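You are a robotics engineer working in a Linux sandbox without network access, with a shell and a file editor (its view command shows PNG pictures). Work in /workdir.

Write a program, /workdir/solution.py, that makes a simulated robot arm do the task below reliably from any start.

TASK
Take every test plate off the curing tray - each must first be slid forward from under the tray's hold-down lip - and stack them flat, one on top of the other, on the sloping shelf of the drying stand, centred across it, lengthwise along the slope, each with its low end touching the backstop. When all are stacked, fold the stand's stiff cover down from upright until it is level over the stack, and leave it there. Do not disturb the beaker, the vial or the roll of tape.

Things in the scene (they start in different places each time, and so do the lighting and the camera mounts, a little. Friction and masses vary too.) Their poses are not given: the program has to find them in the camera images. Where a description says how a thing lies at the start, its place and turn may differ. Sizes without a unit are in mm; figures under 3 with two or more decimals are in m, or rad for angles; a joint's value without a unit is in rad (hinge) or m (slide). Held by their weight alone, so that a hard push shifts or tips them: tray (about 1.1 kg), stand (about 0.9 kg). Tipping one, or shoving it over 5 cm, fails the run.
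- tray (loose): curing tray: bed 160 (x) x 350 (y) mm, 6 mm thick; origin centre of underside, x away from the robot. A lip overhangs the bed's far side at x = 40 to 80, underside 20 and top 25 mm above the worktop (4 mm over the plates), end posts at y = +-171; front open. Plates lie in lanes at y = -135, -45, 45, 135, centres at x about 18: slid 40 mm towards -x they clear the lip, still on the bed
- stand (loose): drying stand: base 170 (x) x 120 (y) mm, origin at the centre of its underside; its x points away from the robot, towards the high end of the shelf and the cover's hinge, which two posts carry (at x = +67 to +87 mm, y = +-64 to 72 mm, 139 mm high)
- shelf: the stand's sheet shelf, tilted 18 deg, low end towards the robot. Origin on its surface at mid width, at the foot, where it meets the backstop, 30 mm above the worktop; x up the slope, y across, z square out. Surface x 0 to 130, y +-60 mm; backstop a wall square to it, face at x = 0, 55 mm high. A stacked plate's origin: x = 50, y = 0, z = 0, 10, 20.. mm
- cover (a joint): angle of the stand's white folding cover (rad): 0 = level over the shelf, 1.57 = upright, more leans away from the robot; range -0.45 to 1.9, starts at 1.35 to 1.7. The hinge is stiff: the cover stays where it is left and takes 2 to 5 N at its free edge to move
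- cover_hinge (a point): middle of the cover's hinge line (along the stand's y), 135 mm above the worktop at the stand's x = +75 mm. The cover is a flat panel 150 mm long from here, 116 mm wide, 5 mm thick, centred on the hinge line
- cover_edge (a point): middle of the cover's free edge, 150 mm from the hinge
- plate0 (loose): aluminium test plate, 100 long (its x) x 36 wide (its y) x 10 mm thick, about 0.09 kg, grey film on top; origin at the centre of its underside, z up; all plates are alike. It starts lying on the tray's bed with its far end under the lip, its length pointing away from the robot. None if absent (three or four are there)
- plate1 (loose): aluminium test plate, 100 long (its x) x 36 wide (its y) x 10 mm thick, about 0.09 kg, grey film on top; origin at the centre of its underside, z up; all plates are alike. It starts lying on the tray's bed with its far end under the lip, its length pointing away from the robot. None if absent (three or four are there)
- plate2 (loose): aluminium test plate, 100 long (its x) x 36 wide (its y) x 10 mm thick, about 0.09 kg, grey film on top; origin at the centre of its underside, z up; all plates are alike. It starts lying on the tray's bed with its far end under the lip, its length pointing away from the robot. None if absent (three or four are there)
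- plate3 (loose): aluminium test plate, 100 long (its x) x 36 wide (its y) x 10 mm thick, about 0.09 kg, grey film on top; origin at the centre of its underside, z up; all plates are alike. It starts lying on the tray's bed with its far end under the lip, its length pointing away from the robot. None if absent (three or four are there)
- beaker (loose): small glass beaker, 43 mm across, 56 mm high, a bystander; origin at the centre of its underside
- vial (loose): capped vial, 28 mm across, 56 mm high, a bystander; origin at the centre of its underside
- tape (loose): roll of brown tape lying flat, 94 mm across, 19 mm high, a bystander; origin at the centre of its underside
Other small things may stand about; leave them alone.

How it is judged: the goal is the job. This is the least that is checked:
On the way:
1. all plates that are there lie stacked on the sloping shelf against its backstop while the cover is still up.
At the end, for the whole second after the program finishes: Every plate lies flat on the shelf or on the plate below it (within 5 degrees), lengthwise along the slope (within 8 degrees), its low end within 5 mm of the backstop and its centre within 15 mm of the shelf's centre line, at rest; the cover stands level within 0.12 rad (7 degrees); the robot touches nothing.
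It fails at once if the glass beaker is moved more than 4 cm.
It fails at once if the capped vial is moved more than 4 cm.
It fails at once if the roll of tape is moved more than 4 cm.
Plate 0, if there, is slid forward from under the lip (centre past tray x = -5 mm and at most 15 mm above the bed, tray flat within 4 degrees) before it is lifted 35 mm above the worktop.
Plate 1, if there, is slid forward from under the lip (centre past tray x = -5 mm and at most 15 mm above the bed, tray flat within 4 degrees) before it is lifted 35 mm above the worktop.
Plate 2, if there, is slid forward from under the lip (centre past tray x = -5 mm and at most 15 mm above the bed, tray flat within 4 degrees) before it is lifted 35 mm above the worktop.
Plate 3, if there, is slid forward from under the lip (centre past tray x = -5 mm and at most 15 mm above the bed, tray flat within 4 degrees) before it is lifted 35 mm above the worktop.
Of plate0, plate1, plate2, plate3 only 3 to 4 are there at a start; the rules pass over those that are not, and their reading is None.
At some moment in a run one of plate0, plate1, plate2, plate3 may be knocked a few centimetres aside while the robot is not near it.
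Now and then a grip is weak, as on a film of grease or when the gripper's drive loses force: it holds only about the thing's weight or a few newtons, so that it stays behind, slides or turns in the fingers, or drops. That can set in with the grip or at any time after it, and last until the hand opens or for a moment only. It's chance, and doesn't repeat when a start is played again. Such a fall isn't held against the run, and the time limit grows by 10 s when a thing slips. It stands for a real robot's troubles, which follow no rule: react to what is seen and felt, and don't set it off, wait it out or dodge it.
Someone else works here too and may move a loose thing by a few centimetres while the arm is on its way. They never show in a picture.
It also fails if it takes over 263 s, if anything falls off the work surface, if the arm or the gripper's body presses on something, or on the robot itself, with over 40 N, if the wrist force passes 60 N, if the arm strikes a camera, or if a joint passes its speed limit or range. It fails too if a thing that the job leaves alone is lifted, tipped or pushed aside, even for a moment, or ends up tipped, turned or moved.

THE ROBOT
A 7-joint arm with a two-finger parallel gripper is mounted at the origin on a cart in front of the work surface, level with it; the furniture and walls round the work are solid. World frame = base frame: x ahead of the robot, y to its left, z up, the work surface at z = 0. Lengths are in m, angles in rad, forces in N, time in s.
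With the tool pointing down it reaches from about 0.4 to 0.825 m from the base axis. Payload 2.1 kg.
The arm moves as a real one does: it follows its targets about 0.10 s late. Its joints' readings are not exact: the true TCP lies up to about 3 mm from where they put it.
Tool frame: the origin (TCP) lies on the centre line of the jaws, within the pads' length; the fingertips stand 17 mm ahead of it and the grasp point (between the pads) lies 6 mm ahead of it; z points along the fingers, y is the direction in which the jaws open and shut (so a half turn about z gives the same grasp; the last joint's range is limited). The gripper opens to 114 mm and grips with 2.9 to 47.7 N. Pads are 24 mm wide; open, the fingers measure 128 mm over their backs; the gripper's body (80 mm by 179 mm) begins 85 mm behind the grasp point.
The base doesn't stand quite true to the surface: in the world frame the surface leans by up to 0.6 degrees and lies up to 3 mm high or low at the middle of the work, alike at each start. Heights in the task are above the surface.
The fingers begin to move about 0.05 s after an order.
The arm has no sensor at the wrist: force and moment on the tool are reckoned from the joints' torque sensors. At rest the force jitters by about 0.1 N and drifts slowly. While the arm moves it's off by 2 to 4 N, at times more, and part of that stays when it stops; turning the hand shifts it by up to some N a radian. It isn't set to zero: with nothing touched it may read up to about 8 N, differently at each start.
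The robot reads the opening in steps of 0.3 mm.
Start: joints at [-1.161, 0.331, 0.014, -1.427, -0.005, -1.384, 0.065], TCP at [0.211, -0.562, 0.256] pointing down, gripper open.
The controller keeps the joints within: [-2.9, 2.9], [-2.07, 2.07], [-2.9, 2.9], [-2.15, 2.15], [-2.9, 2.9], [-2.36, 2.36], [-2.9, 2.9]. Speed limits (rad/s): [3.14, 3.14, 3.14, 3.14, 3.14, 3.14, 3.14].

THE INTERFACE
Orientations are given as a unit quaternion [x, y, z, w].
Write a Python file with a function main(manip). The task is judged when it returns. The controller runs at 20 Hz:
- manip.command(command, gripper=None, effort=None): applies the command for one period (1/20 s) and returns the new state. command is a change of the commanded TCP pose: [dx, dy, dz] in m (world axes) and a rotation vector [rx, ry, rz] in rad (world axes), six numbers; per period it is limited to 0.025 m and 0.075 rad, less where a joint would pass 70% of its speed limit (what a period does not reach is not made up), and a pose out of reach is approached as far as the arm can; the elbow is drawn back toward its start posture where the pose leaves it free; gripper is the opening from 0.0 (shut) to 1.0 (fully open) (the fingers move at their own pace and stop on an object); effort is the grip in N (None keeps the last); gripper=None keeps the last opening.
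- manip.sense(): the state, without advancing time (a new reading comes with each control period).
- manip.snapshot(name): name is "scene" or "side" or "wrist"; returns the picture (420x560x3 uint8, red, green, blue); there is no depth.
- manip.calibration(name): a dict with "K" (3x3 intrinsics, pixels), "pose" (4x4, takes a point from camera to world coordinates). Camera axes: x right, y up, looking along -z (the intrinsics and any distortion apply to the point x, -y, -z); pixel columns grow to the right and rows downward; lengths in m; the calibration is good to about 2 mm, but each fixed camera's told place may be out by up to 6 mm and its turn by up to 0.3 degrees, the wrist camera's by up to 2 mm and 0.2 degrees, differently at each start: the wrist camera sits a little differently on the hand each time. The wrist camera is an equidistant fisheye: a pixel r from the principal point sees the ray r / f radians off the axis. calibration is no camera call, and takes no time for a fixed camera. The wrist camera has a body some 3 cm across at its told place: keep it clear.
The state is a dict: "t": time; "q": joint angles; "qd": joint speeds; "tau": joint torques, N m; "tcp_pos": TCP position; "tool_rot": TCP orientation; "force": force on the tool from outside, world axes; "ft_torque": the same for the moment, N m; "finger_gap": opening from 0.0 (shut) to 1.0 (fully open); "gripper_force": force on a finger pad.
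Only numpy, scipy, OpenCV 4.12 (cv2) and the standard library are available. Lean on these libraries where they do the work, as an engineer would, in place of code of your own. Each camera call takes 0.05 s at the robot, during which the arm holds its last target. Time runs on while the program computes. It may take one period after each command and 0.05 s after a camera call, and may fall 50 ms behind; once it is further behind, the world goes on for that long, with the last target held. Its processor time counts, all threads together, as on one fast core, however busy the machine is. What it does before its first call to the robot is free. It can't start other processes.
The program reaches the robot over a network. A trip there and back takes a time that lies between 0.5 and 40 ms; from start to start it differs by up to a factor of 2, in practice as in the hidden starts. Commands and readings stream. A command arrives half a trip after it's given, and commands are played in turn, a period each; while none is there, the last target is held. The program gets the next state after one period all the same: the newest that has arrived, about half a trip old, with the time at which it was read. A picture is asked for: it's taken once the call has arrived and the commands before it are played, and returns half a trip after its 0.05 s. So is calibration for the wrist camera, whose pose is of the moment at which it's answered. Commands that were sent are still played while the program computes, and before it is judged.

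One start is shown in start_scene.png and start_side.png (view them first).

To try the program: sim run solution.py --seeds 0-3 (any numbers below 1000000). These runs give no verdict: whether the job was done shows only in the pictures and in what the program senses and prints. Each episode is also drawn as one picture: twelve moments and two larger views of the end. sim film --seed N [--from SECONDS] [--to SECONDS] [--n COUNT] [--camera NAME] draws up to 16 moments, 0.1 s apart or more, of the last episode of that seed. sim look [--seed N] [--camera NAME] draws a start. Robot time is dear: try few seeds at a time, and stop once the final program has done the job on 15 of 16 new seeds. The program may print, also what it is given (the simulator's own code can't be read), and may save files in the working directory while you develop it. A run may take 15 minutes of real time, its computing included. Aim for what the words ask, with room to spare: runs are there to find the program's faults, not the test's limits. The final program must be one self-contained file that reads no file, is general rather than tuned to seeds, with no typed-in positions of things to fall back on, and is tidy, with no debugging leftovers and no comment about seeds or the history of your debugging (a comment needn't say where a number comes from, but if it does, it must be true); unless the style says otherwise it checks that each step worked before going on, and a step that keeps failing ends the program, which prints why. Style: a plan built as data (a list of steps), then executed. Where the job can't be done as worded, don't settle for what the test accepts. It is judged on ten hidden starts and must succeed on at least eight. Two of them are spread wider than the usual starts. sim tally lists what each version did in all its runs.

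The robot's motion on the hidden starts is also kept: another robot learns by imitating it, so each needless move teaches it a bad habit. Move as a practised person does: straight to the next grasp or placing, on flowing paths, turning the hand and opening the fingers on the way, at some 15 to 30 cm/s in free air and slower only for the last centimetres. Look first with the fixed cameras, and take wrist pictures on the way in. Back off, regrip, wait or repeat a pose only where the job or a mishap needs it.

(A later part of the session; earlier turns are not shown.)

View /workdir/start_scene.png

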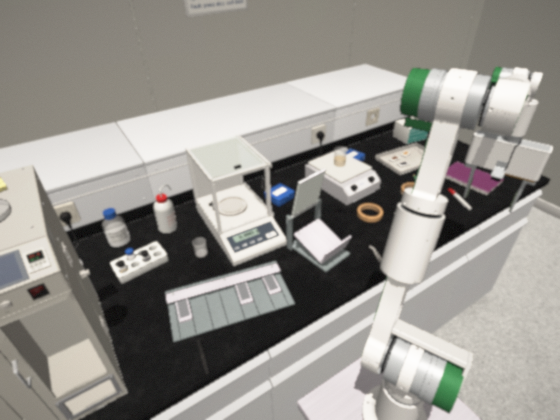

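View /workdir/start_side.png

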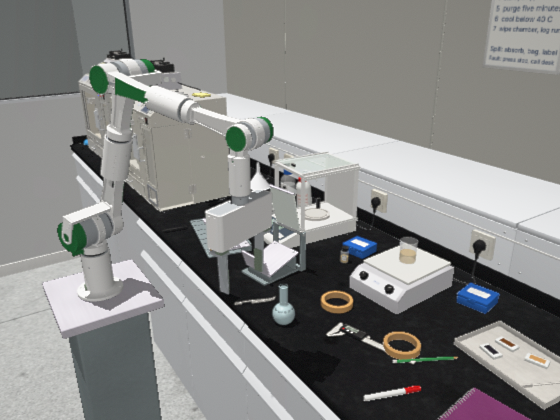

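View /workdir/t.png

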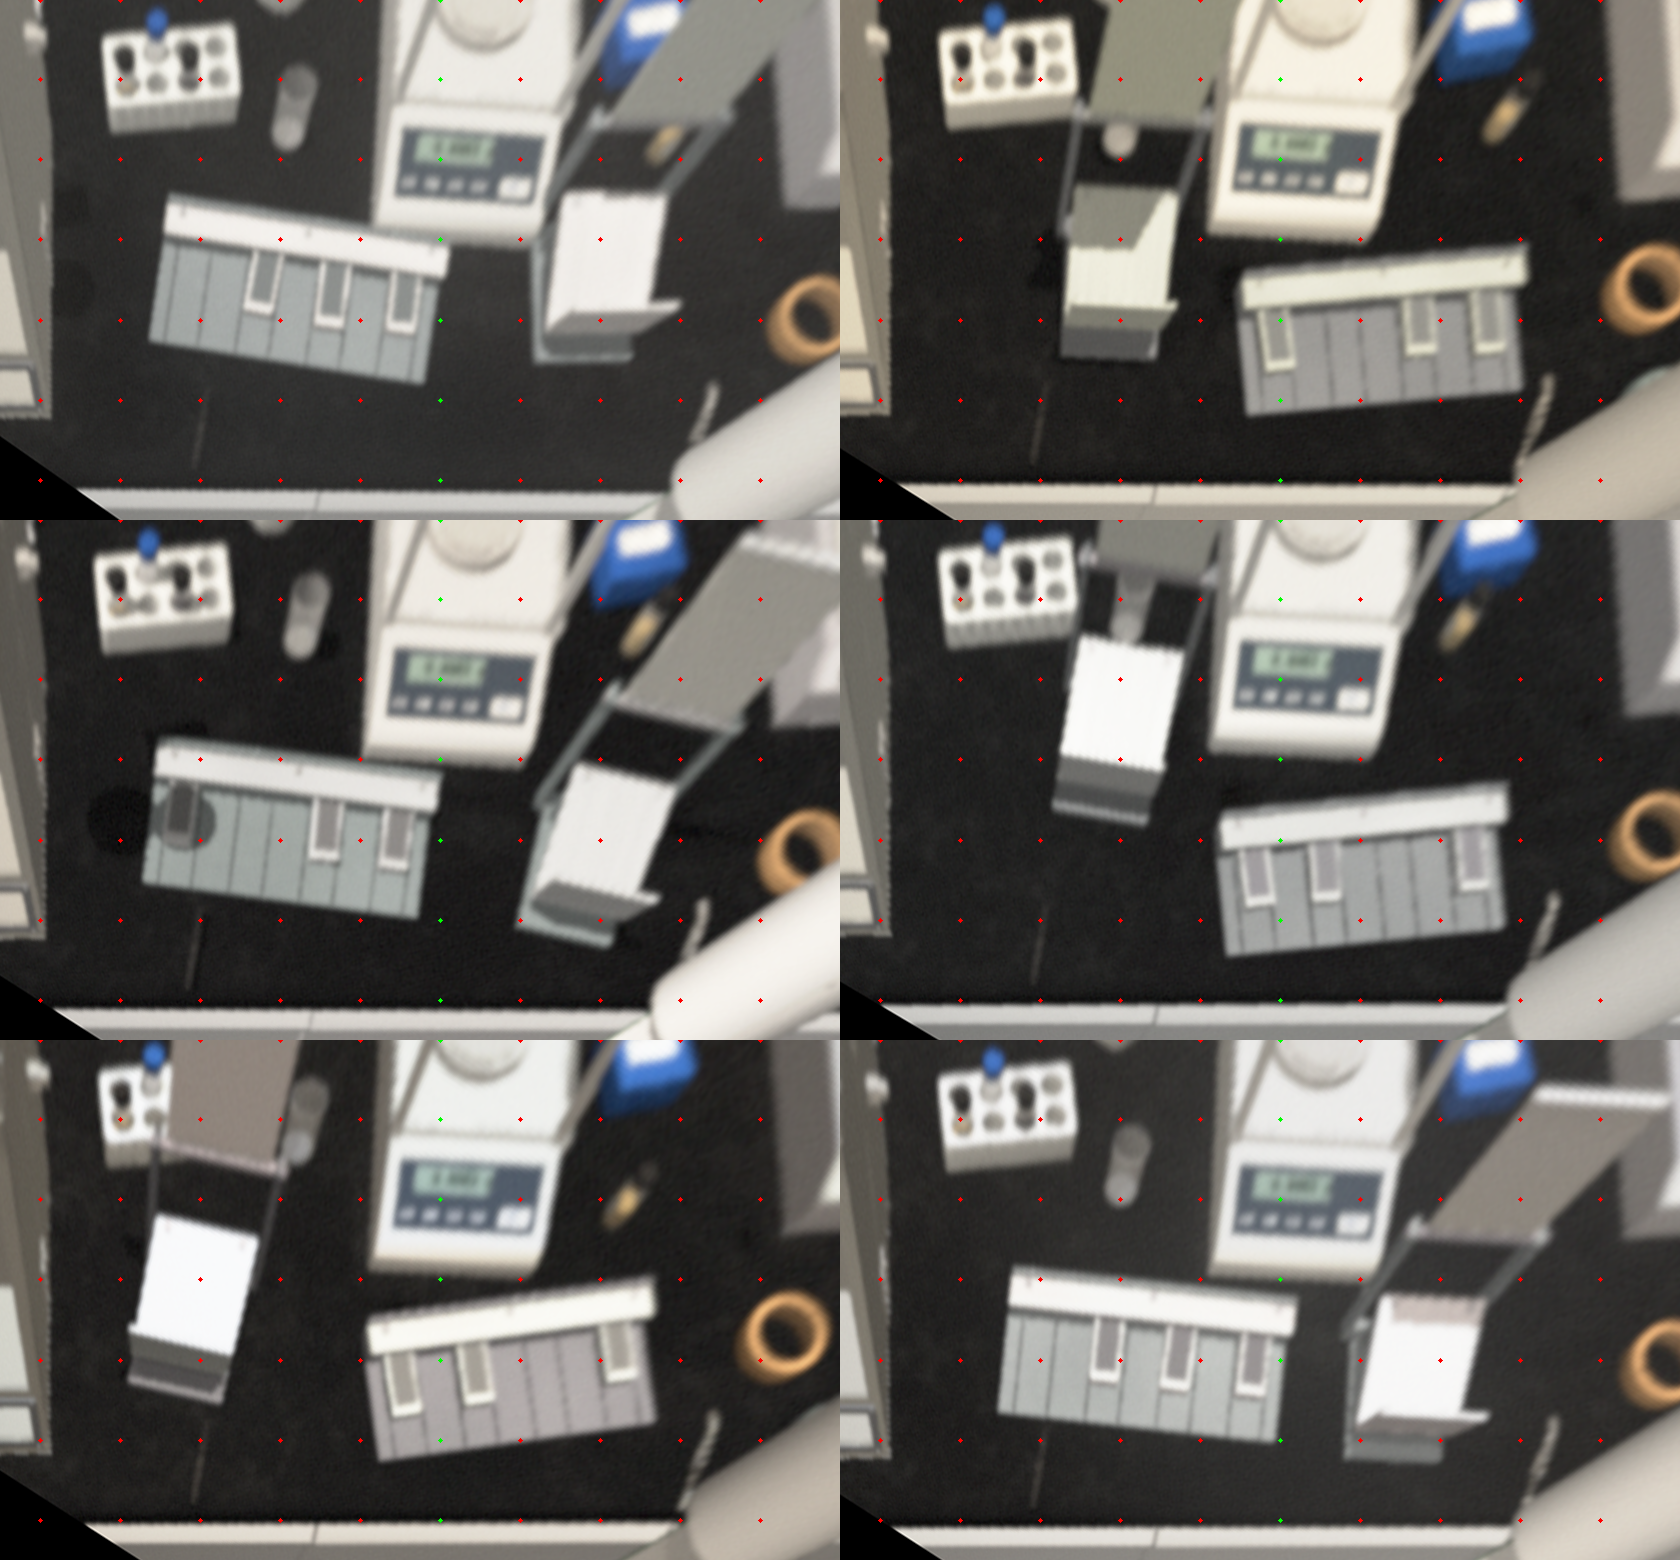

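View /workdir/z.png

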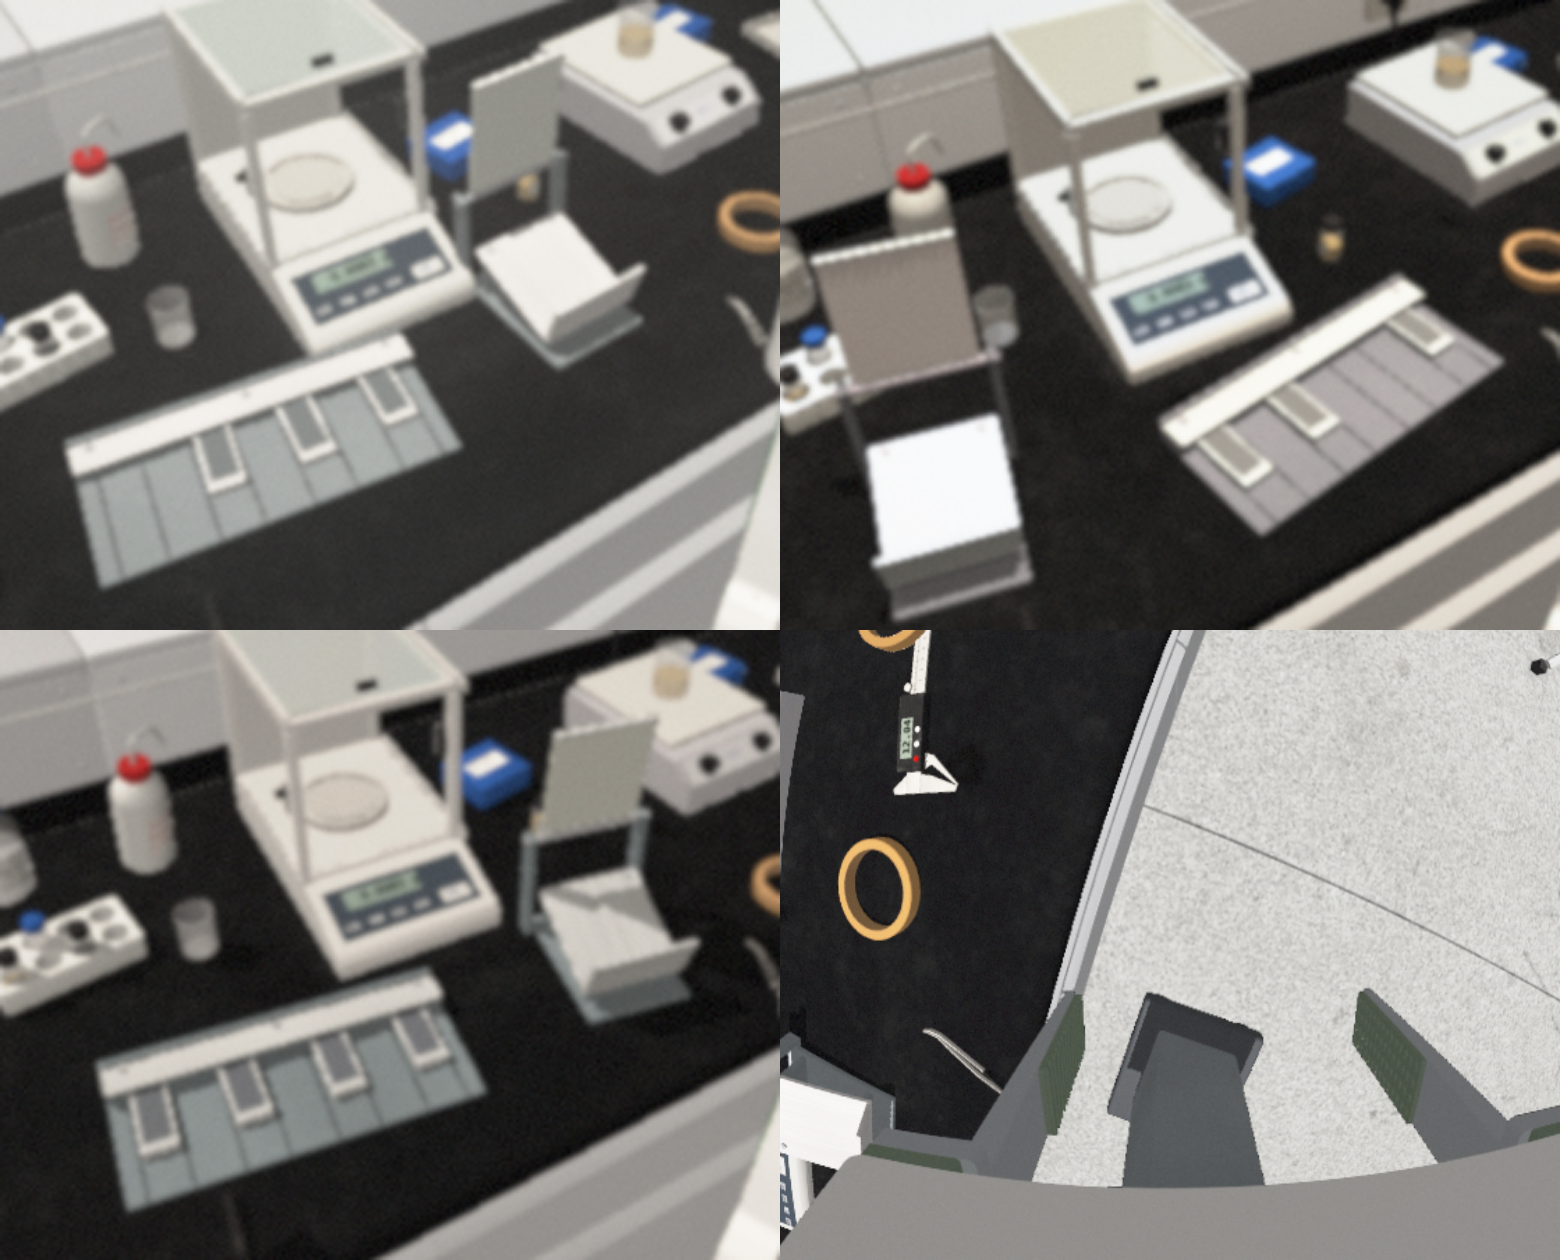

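```bash
cd /workdir; cat > ex1.py <<'E'
import numpy as np, cv2, pickle, time, os
from scipy.spatial.transform import Rotation as Ro
def ori(yaw,tilt=0):
    return Ro.from_euler('z',yaw)*Ro.from_euler('y',-tilt)*Ro.from_euler('x',np.pi)
def main(m):
    log=[];pics=[]
    s=m.sense(); st=dict(p=s['tcp_pos'].copy(),R=Ro.from_quat(s['tool_rot']))
    def snap(n,tag):
        s0=m.sense(); im=m.snapshot(n); s1=m.sense(); c=m.calibration(n); s2=m.sense()
        pics.append(dict(n=n,tag=tag,im=im,c=c,s0=s0,s1=s1,s2=s2))
    def go(p,R,T,g=None,at=(),hold=0):
        p=np.array(p,float);p0=st['p'].copy();R0=st['R'];rv=(R*R0.inv()).as_rotvec();N=int(T*20)
        for i in range(1,N+1+hold):
            u=min(1,i/N);u=u*u*(3-2*u)
            q=p0+(p-p0)*u;Q=Ro.from_rotvec(rv*u)*R0
            s=m.command(np.r_[q-st['p'],(Q*st['R'].inv()).as_rotvec()],gripper=g)
            st['p']=q;st['R']=Q;log.append((q,Q.as_quat(),s))
            if i in at: snap('wrist','mv')
    for n in('scene','side','wrist'):snap(n,'start')
    go([.42,-.3,.33],ori(-.3),1.8)
    go([.47,.13,.2],ori(-.15),2.2,g=.55,at=(25,34),hold=8)
    for n in('scene','side','wrist'):snap(n,'tray')
    go([.53,.13,.1],ori(-.15),1,hold=8,at=(10,));snap('wrist','tray2')
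    go([.545,.125,.05],ori(-.15),1,hold=8);snap('wrist','tray3');snap('side','tray3')
    go([.47,.05,.2],ori(0),1.2)
    go([.43,-.18,.22],ori(0,.31),1.5,hold=8,at=(15,))
    for n in('scene','side','wrist'):snap(n,'stand')
    go([.49,-.18,.14],ori(0,.31),1,hold=8)
    for n in('scene','side','wrist'):snap(n,'stand2')
    go([.45,-.18,.33],ori(0,.5),1.3)
    go([.58,-.18,.34],ori(0,.5),1,hold=8,g=0)
    for n in('scene','side','wrist'):snap(n,'cover')
    pickle.dump((log,pics),open('/workdir/d/ex1.pkl','wb'))
E
sim run ex1.py --seeds 0; cat > v.py <<'E'
import pickle,cv2,numpy as np
log,pics=pickle.load(open('d/ex1.pkl','rb'))
w=[p for p in pics if p['n']=='wrist']
for p in pics: print(p['n'],p['tag'],p['s0']['t'],p['s1']['t'],p['s2']['t'])
im=[p['im'] for p in w[1:]]+[p['im'] for p in pics if p['n']=='side'][1:]
while len(im)%3: im.append(im[0]*0)
cv2.imwrite('t.png',np.vstack([np.hstack(im[i:i+3]) for i in range(0,len(im),3)])[:,:,::-1])
np.set_printoptions(precision=4,suppress=True,linewidth=200)
for q,Q,s in log[::4]: print(round(s['t'],3),q,(s['tcp_pos']-q)*1000,s['force'].round(1),s['q'].round(2),round(s['finger_gap'],2))
E
python3 v.py
```

View /workdir/t.png

```text
seed 0: ran (17.13 s)
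  peaks (forces smoothed over 0.04 s; joint_speed as a share of its limit): {'wrist_N': 3.19, 'joint_speed': 0.39}
seed 0 drawn, picture: /workdir/pics/film_13_0.png
1 run
scene start 0.0 0.0583 0.0583
side start 0.0583 0.1167 0.1167
wrist start 0.1167 0.175 0.1833
wrist mv 3.2333 3.2917 3.3
wrist mv 3.75 3.8167 3.825
scene tray 4.725 4.7917 4.7917
side tray 4.7917 4.85 4.85
wrist tray 4.85 4.9083 4.9167
wrist mv 5.4167 5.4833 5.4917
wrist tray2 6.3917 6.45 6.4583
wrist tray3 7.8583 7.9167 7.925
side tray3 7.925 7.9833 7.9833
wrist mv 9.9333 10.0 10.0083
scene stand 11.1583 11.225 11.225
side stand 11.225 11.2833 11.2833
wrist stand 11.2833 11.3417 11.35
scene stand2 12.75 12.8167 12.8167
side stand2 12.8167 12.875 12.875
wrist stand2 12.875 12.9333 12.9417
scene cover 15.6417 15.7 15.7
side cover 15.7 15.7583 15.7583
wrist cover 15.7583 15.8167 15.8333
0.233 [ 0.2136 -0.5618  0.2531] [-0.4731 -0.6339 -0.1397] [ 1.9  1.5 -2.8] [-1.16  0.33  0.02 -1.43 -0.   -1.38  0.07] 1.0
0.433 [ 0.224  -0.5486  0.2569] [-10.5719 -10.7172  -0.6985] [ 0.5  0.3 -4.6] [-1.16  0.33  0.02 -1.43 -0.01 -1.38  0.06] 1.0
0.633 [ 0.2455 -0.5214  0.2649] [-13.1772 -14.8496  -1.6312] [ 0.4  1.2 -3.7] [-1.13  0.29  0.04 -1.46 -0.01 -1.39  0.03] 1.0
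0.833 [ 0.2746 -0.4845  0.2758] [-16.5079 -18.1198  -2.3937] [-2.6  1.5 -1.6] [-1.08  0.24  0.06 -1.5  -0.01 -1.4  -0.01] 1.0
1.033 [ 0.308  -0.4421  0.2882] [-18.0377 -19.8738  -2.959 ] [-2.7  1.6 -3. ] [-1.02  0.19  0.09 -1.53 -0.02 -1.41 -0.06] 1.0
1.233 [ 0.3422 -0.3987  0.301 ] [-17.8794 -19.6717  -2.8507] [-3.9 -0.3 -4.6] [-0.95  0.15  0.13 -1.56 -0.02 -1.43 -0.11] 1.0
1.433 [ 0.3739 -0.3585  0.3128] [-15.1863 -16.405   -2.1594] [-5.2  0.4 -3.2] [-0.88  0.12  0.17 -1.56 -0.02 -1.46 -0.15] 1.0
1.633 [ 0.3996 -0.3259  0.3224] [-13.6749 -10.9489  -3.0886] [-5.  -0.7 -3.6] [-0.82  0.1   0.2  -1.56 -0.02 -1.48 -0.19] 1.0
1.833 [ 0.4159 -0.3052  0.3285] [-9.0706 -6.3546 -0.7147] [-6.5 -0.  -3.8] [-0.77  0.1   0.21 -1.55 -0.02 -1.5  -0.21] 1.0
2.033 [ 0.4201 -0.2993  0.3298] [-2.6519  0.2984  2.7218] [-6.7  0.9 -5.1] [-0.74  0.1   0.22 -1.54 -0.02 -1.5  -0.22] 1.0
2.233 [ 0.4218 -0.2846  0.3253] [ -4.1685 -11.4496   6.955 ] [-7.9 -0.3 -4.5] [-0.72  0.1   0.2  -1.54 -0.02 -1.5  -0.22] 0.82
2.433 [ 0.4254 -0.2534  0.3159] [ -5.2967 -18.2606   8.277 ] [-6.8 -0.9 -2.2] [-0.68  0.07  0.19 -1.58 -0.02 -1.48 -0.19] 0.59
2.633 [ 0.4305 -0.2096  0.3027] [ -5.695  -22.994    9.7681] [-5.2 -2.1 -3.5] [-0.62  0.04  0.2  -1.64 -0.01 -1.45 -0.13] 0.55
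2.833 [ 0.4366 -0.157   0.2868] [ -5.8271 -26.603   11.0821] [-6.3 -1.4 -3.5] [-0.54  0.01  0.22 -1.71 -0.   -1.42 -0.05] 0.55
3.033 [ 0.4433 -0.0996  0.2694] [ -5.8295 -28.4762  11.778 ] [-4.8 -0.9 -3.2] [-0.45 -0.01  0.25 -1.77  0.   -1.38  0.05] 0.55
3.233 [ 0.4501 -0.0413  0.2518] [ -5.6439 -28.2449  11.8525] [-6.  -2.1 -3.4] [-0.36 -0.02  0.29 -1.82  0.01 -1.34  0.16] 0.55
3.5 [0.4565 0.0142 0.235 ] [ -8.0114 -28.9327  12.5388] [-6.9  0.3 -3.8] [-0.27 -0.02  0.32 -1.85  0.   -1.31  0.27] 0.55
3.7 [0.4622 0.0628 0.2203] [ -4.9623 -19.9744  11.8034] [-7.  -2.  -3.7] [-0.17  0.    0.36 -1.87 -0.   -1.27  0.36] 0.55
3.975 [0.4666 0.1008 0.2088] [ -5.4467 -21.0465   8.7194] [-7.2 -2.9 -2.7] [-0.1   0.03  0.37 -1.87 -0.02 -1.24  0.46] 0.55
4.175 [0.4693 0.1243 0.2017] [-6.3018 -7.6603  4.4481] [-7.5  0.4 -4.3] [-0.03  0.06  0.38 -1.87 -0.02 -1.22  0.51] 0.55
4.375 [0.47 0.13 0.2 ] [-3.9376  0.5348  2.5036] [-8.7 -2.2 -5.2] [ 0.02  0.08  0.36 -1.86 -0.03 -1.21  0.54] 0.55
4.575 [0.47 0.13 0.2 ] [-2.68    0.0934  2.5625] [-8.3 -1.7 -4.3] [ 0.05  0.09  0.33 -1.85 -0.03 -1.21  0.54] 0.55
4.967 [0.4704 0.13   0.1993] [-2.6501 -1.2105  3.3518] [-9.  -1.  -4.4] [ 0.08  0.09  0.29 -1.85 -0.03 -1.21  0.54] 0.55
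5.167 [0.4794 0.13   0.1844] [-8.7805  1.0644 11.6763] [-9.5 -2.8 -0.7] [ 0.1   0.11  0.28 -1.84 -0.03 -1.2   0.53] 0.55
5.367 [0.4955 0.13   0.1575] [-11.2548   2.3356  16.1933] [-8.7 -0.3 -0.9] [ 0.11  0.15  0.26 -1.84 -0.04 -1.15  0.53] 0.55
5.642 [0.5131 0.13   0.1282] [-10.3022  -2.212   16.1266] [-8.5 -1.2 -2.8] [ 0.13  0.22  0.22 -1.84 -0.06 -1.1   0.53] 0.55
5.842 [0.5264 0.13   0.1061] [-7.4636  1.1798 11.8048] [-6.4 -0.5 -2.7] [ 0.14  0.28  0.21 -1.83 -0.07 -1.04  0.53] 0.55
6.042 [0.53 0.13 0.1 ] [-3.4128  2.2738  3.4727] [-8.3  0.1 -3. ] [ 0.16  0.31  0.19 -1.82 -0.07 -1.02  0.53] 0.55
6.242 [0.53 0.13 0.1 ] [-2.2464  1.0713  2.8934] [-7.6  0.6 -4.4] [ 0.17  0.31  0.18 -1.81 -0.07 -1.02  0.52] 0.55
6.508 [0.5301 0.13   0.0996] [-2.5377  1.1162  3.1745] [-7.5  0.4 -3.8] [ 0.18  0.31  0.16 -1.81 -0.06 -1.02  0.51] 0.55
6.708 [0.5323 0.1292 0.0922] [-3.6866  1.3904  7.2232] [-6.8  1.3 -3.1] [ 0.19  0.32  0.15 -1.81 -0.06 -1.01  0.51] 0.55
6.908 [0.5364 0.1279 0.0787] [-3.9078  1.5014  9.8212] [-8.3  0.3 -0.7] [ 0.2   0.34  0.13 -1.81 -0.05 -0.99  0.51] 0.55
7.108 [0.5408 0.1264 0.0641] [-3.3319  1.5932 10.2472] [-8.7  0.3 -1.9] [ 0.21  0.37  0.12 -1.81 -0.05 -0.96  0.5 ] 0.55
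7.308 [0.5441 0.1253 0.053 ] [-2.6565  1.3657  8.0456] [-6.8 -2.2 -3.4] [ 0.21  0.39  0.11 -1.81 -0.05 -0.94  0.49] 0.55
7.508 [0.545 0.125 0.05 ] [-2.3312  0.6946  3.3833] [-5.9 -0.4 -2.8] [ 0.22  0.41  0.1  -1.81 -0.05 -0.93  0.49] 0.55
7.708 [0.545 0.125 0.05 ] [-2.9637  0.4887  2.405 ] [-5.1  0.4 -3.2] [ 0.23  0.41  0.09 -1.81 -0.05 -0.93  0.48] 0.55
8.033 [0.5446 0.1246 0.0508] [-3.5565  0.5995  1.0033] [-4.7  0.2 -3.1] [ 0.23  0.41  0.08 -1.81 -0.04 -0.93  0.48] 0.55
8.233 [0.5366 0.1166 0.0668] [ 3.0131  6.066  -8.5104] [-7.7 -1.7 -3.8] [ 0.23  0.4   0.07 -1.81 -0.04 -0.94  0.46] 0.55
8.433 [0.5213 0.1013 0.0975] [  6.2986   9.9305 -13.1208] [-6.8 -1.3 -4.6] [ 0.23  0.34  0.06 -1.82 -0.03 -0.98  0.42] 0.55
8.633 [0.5028 0.0828 0.1344] [  7.6437  10.7943 -14.7419] [-8. -1. -5.] [ 0.22  0.26  0.05 -1.84 -0.02 -1.04  0.35] 0.55
8.833 [0.4854 0.0654 0.1692] [  6.8627   9.6794 -12.5455] [-7.7 -0.9 -4.3] [ 0.2   0.19  0.03 -1.84 -0.01 -1.11  0.28] 0.55
9.033 [0.4732 0.0532 0.1936] [ 2.172   6.1924 -7.8481] [-7.7 -3.  -4.5] [ 0.19  0.13  0.01 -1.84 -0.   -1.17  0.22] 0.55
9.233 [0.4699 0.0493 0.2001] [-3.7641  1.4779  0.7628] [-8.6 -1.6 -3.6] [ 0.19  0.1  -0.   -1.84 -0.   -1.21  0.19] 0.55
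9.433 [0.467  0.033  0.2015] [ 2.4073 11.9092  3.0315] [-8.7 -0.5 -4.7] [ 0.19  0.09 -0.01 -1.84 -0.   -1.19  0.17] 0.55
9.633 [0.4614 0.0003 0.2043] [ 1.5545 18.0335  1.8929] [-8.2 -0.3 -4.4] [ 0.17  0.06 -0.05 -1.87 -0.   -1.16  0.12] 0.55
9.833 [ 0.454  -0.0421  0.208 ] [ 0.2609 21.4127  1.521 ] [-6.4  0.4 -4.1] [ 0.13  0.01 -0.09 -1.91 -0.   -1.12  0.04] 0.55
10.108 [ 0.446  -0.0879  0.212 ] [-0.8023 16.5277  1.6463] [-8.   1.9 -2.9] [ 0.08 -0.03 -0.16 -1.95  0.01 -1.06 -0.07] 0.55
10.308 [ 0.4386 -0.1303  0.2157] [-0.6332 18.7492  1.3801] [-7.9 -1.3 -4. ] [ 0.04 -0.06 -0.22 -1.97  0.03 -1.02 -0.19] 0.55
10.508 [ 0.433  -0.163   0.2185] [-2.284  12.3184  1.8166] [-8.1 -0.2 -5. ] [-0.01 -0.07 -0.28 -1.98  0.07 -0.98 -0.31] 0.55
10.708 [ 0.4301 -0.1793  0.2199] [-4.5655  3.8299  2.0599] [-7.6 -0.9 -4.3] [-0.04 -0.07 -0.32 -1.98  0.1  -0.95 -0.4 ] 0.55
10.908 [ 0.43 -0.18  0.22] [-4.5292 -0.8622  2.5845] [-7.9  0.  -5. ] [-0.05 -0.07 -0.33 -1.98  0.11 -0.94 -0.42] 0.55
11.108 [ 0.43 -0.18  0.22] [-3.5348 -0.16    2.7662] [-8.9 -1.7 -6.7] [-0.05 -0.07 -0.32 -1.98  0.11 -0.94 -0.43] 0.55
11.5 [ 0.4336 -0.18    0.2151] [-5.3404  0.4901  6.8942] [-9.9 -1.9 -6.7] [-0.05 -0.07 -0.32 -1.98  0.11 -0.94 -0.43] 0.55
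11.7 [ 0.4469 -0.18    0.1975] [-8.5069  0.2128 13.336 ] [-7.4 -2.  -4.7] [-0.06 -0.04 -0.32 -1.98  0.13 -0.91 -0.44] 0.55
11.9 [ 0.4645 -0.18    0.174 ] [-10.5436   0.603   14.3517] [-6.  -2.4 -5. ] [-0.06  0.02 -0.31 -1.98  0.15 -0.85 -0.45] 0.55
12.1 [ 0.4806 -0.18    0.1525] [-8.1847  5.1377 11.6604] [-8.3 -2.  -4.4] [-0.06  0.08 -0.29 -1.98  0.18 -0.8  -0.47] 0.55
12.3 [ 0.4896 -0.18    0.1406] [-7.0508  3.0901  4.8896] [-9.1 -0.6 -5.3] [-0.07  0.12 -0.29 -1.98  0.21 -0.76 -0.48] 0.55
12.5 [ 0.49 -0.18  0.14] [-3.1822  1.2344  1.9231] [-7.  -1.2 -4.9] [-0.08  0.14 -0.28 -1.98  0.21 -0.75 -0.49] 0.55
12.7 [ 0.49 -0.18  0.14] [-2.701   0.6723  2.329 ] [-7.4 -0.6 -5.6] [-0.08  0.14 -0.28 -1.98  0.21 -0.75 -0.49] 0.55
13.092 [ 0.4885 -0.18    0.147 ] [-1.2315  0.67   -3.9595] [-6.8 -0.6 -6.1] [-0.08  0.13 -0.28 -1.98  0.21 -0.75 -0.49] 0.55
13.292 [ 0.4829 -0.18    0.1739] [  0.8358   1.0835 -12.8433] [-7.2 -3.3 -7.8] [-0.08  0.1  -0.28 -1.98  0.2  -0.77 -0.48] 0.55
13.492 [ 0.4746 -0.18    0.2132] [  1.8109   0.2998 -17.1987] [-8.1 -1.2 -7.6] [-0.08  0.03 -0.29 -1.97  0.19 -0.81 -0.47] 0.55
13.692 [ 0.4654 -0.18    0.2568] [  1.831   -0.1799 -18.1028] [-5.4 -1.1 -7.1] [-0.08 -0.06 -0.29 -1.95  0.17 -0.87 -0.45] 0.55
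13.892 [ 0.4571 -0.18    0.2961] [ -0.923   -4.2299 -15.1951] [-6.8 -0.3 -7.5] [-0.08 -0.13 -0.3  -1.93  0.15 -0.92 -0.44] 0.55
14.092 [ 0.4515 -0.18    0.323 ] [-1.4883 -2.189  -8.321 ] [-7.7 -2.1 -7.8] [-0.09 -0.18 -0.29 -1.9   0.15 -0.97 -0.43] 0.55
14.292 [ 0.4509 -0.18    0.3301] [-3.6167 -0.5169  1.441 ] [-7.1 -1.8 -8.4] [-0.1  -0.2  -0.28 -1.88  0.15 -0.99 -0.43] 0.55
14.492 [ 0.4703 -0.18    0.3316] [-14.98     0.0685   2.4547] [-8.  -2.1 -7. ] [-0.11 -0.19 -0.26 -1.87  0.16 -0.99 -0.43] 0.37
14.692 [ 0.5053 -0.18    0.3343] [-20.4714   0.6332   1.6762] [-8.2 -1.5 -8.2] [-0.12 -0.13 -0.24 -1.82  0.17 -0.98 -0.43] 0.14
14.892 [ 0.5434 -0.18    0.3372] [-20.5623   0.9317   1.4101] [-7.2 -2.  -7. ] [-0.13 -0.06 -0.21 -1.75  0.18 -0.98 -0.42] 0.01
15.092 [ 0.5721 -0.18    0.3394] [-14.1807   2.0334   1.6352] [-8.8 -1.4 -5.7] [-0.15  0.01 -0.19 -1.69  0.19 -0.97 -0.4 ] 0.01
15.292 [ 0.58 -0.18  0.34] [-2.3031  4.5876  2.3823] [-6.6 -2.3 -7.4] [-0.15  0.04 -0.17 -1.65  0.19 -0.98 -0.39] 0.01
15.492 [ 0.58 -0.18  0.34] [-1.9655  1.4864  2.5899] [-8.3 -1.6 -7.6] [-0.16  0.05 -0.16 -1.65  0.19 -0.98 -0.39] 0.01
```

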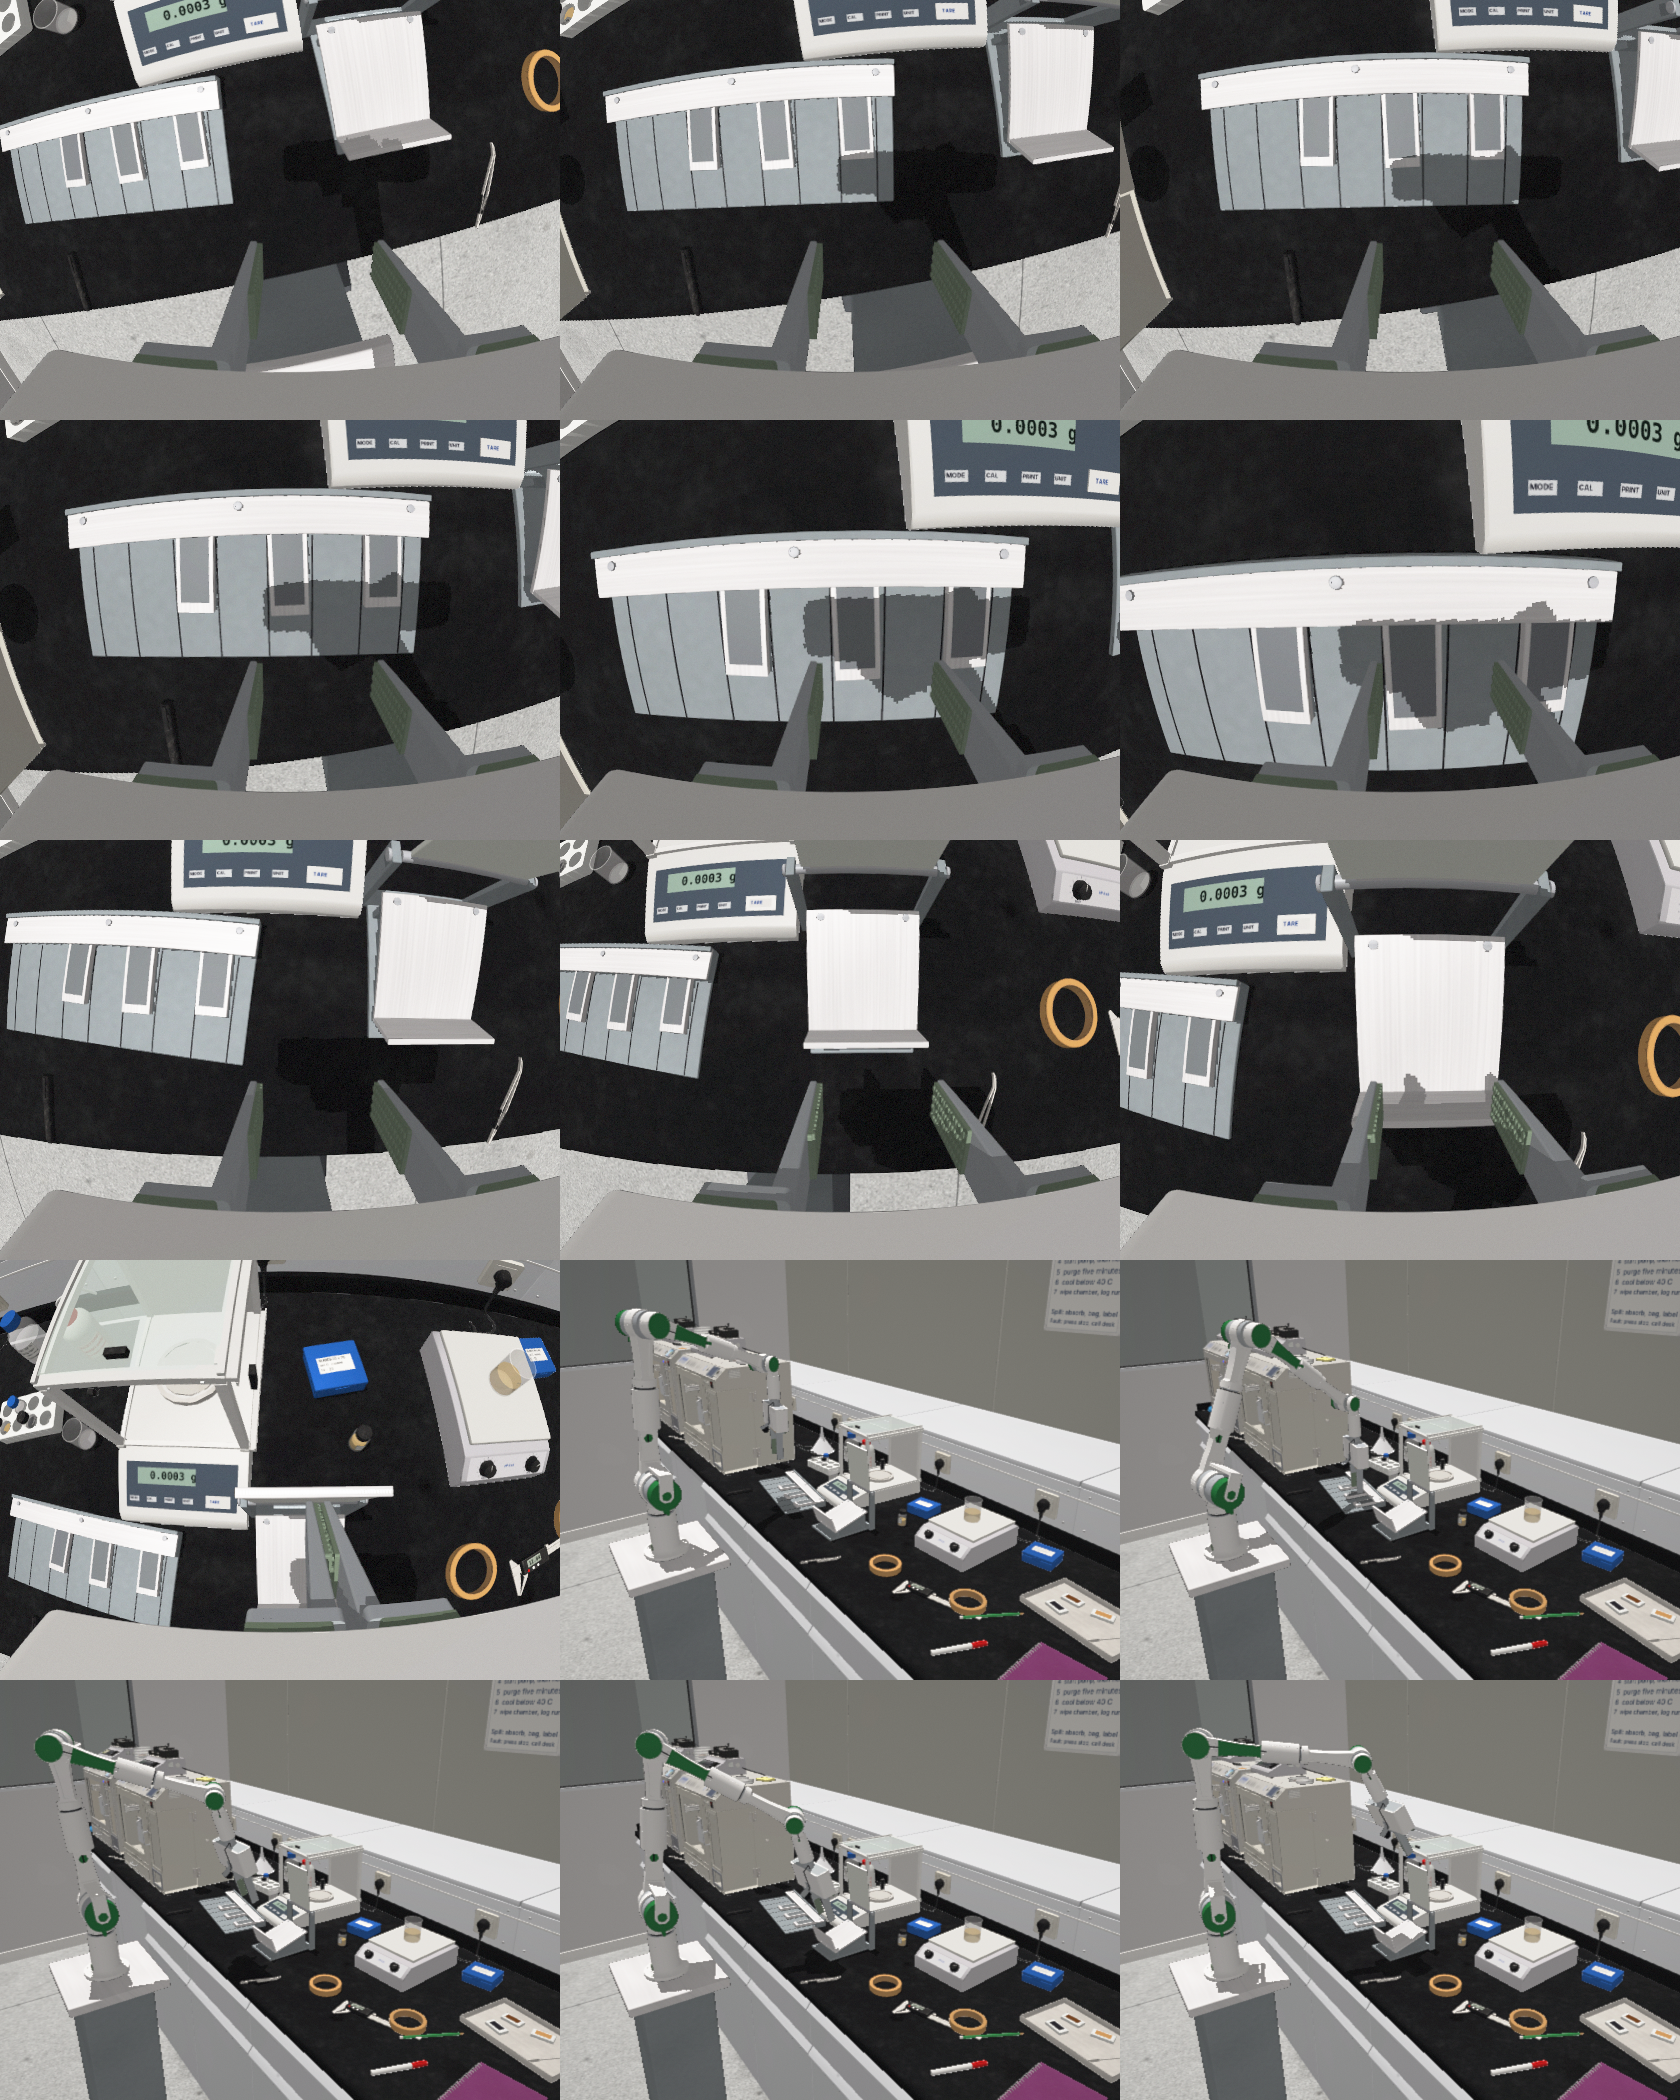

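```bash
cd /workdir; cat > v2.py <<'E'
import pickle,cv2,numpy as np
log,pics=pickle.load(open('d/ex1.pkl','rb'))
g=lambda n,t:[p for p in pics if p['n']==n and p['tag']==t]
Z=lambda im,f:cv2.resize(im,None,fx=f,fy=f,interpolation=cv2.INTER_CUBIC)
gam=lambda im:(255*(im/255.)**.7).astype('u1')
a=Z(g('wrist','stand2')[0]['im'][0:320,170:450],3)
b=Z(g('wrist','mv')[3]['im'][0:320,280:560],3)
c=Z(g('wrist','tray3')[0]['im'][120:340,100:380],3)
d=Z(g('side','tray')[0]['im'][160:292,200:368],5)
cv2.imwrite('t.png',gam(np.vstack([np.hstack([a,b]),np.hstack([c,d])])[:,:,::-1]))
E
python3 v2.py
```

View /workdir/t.png

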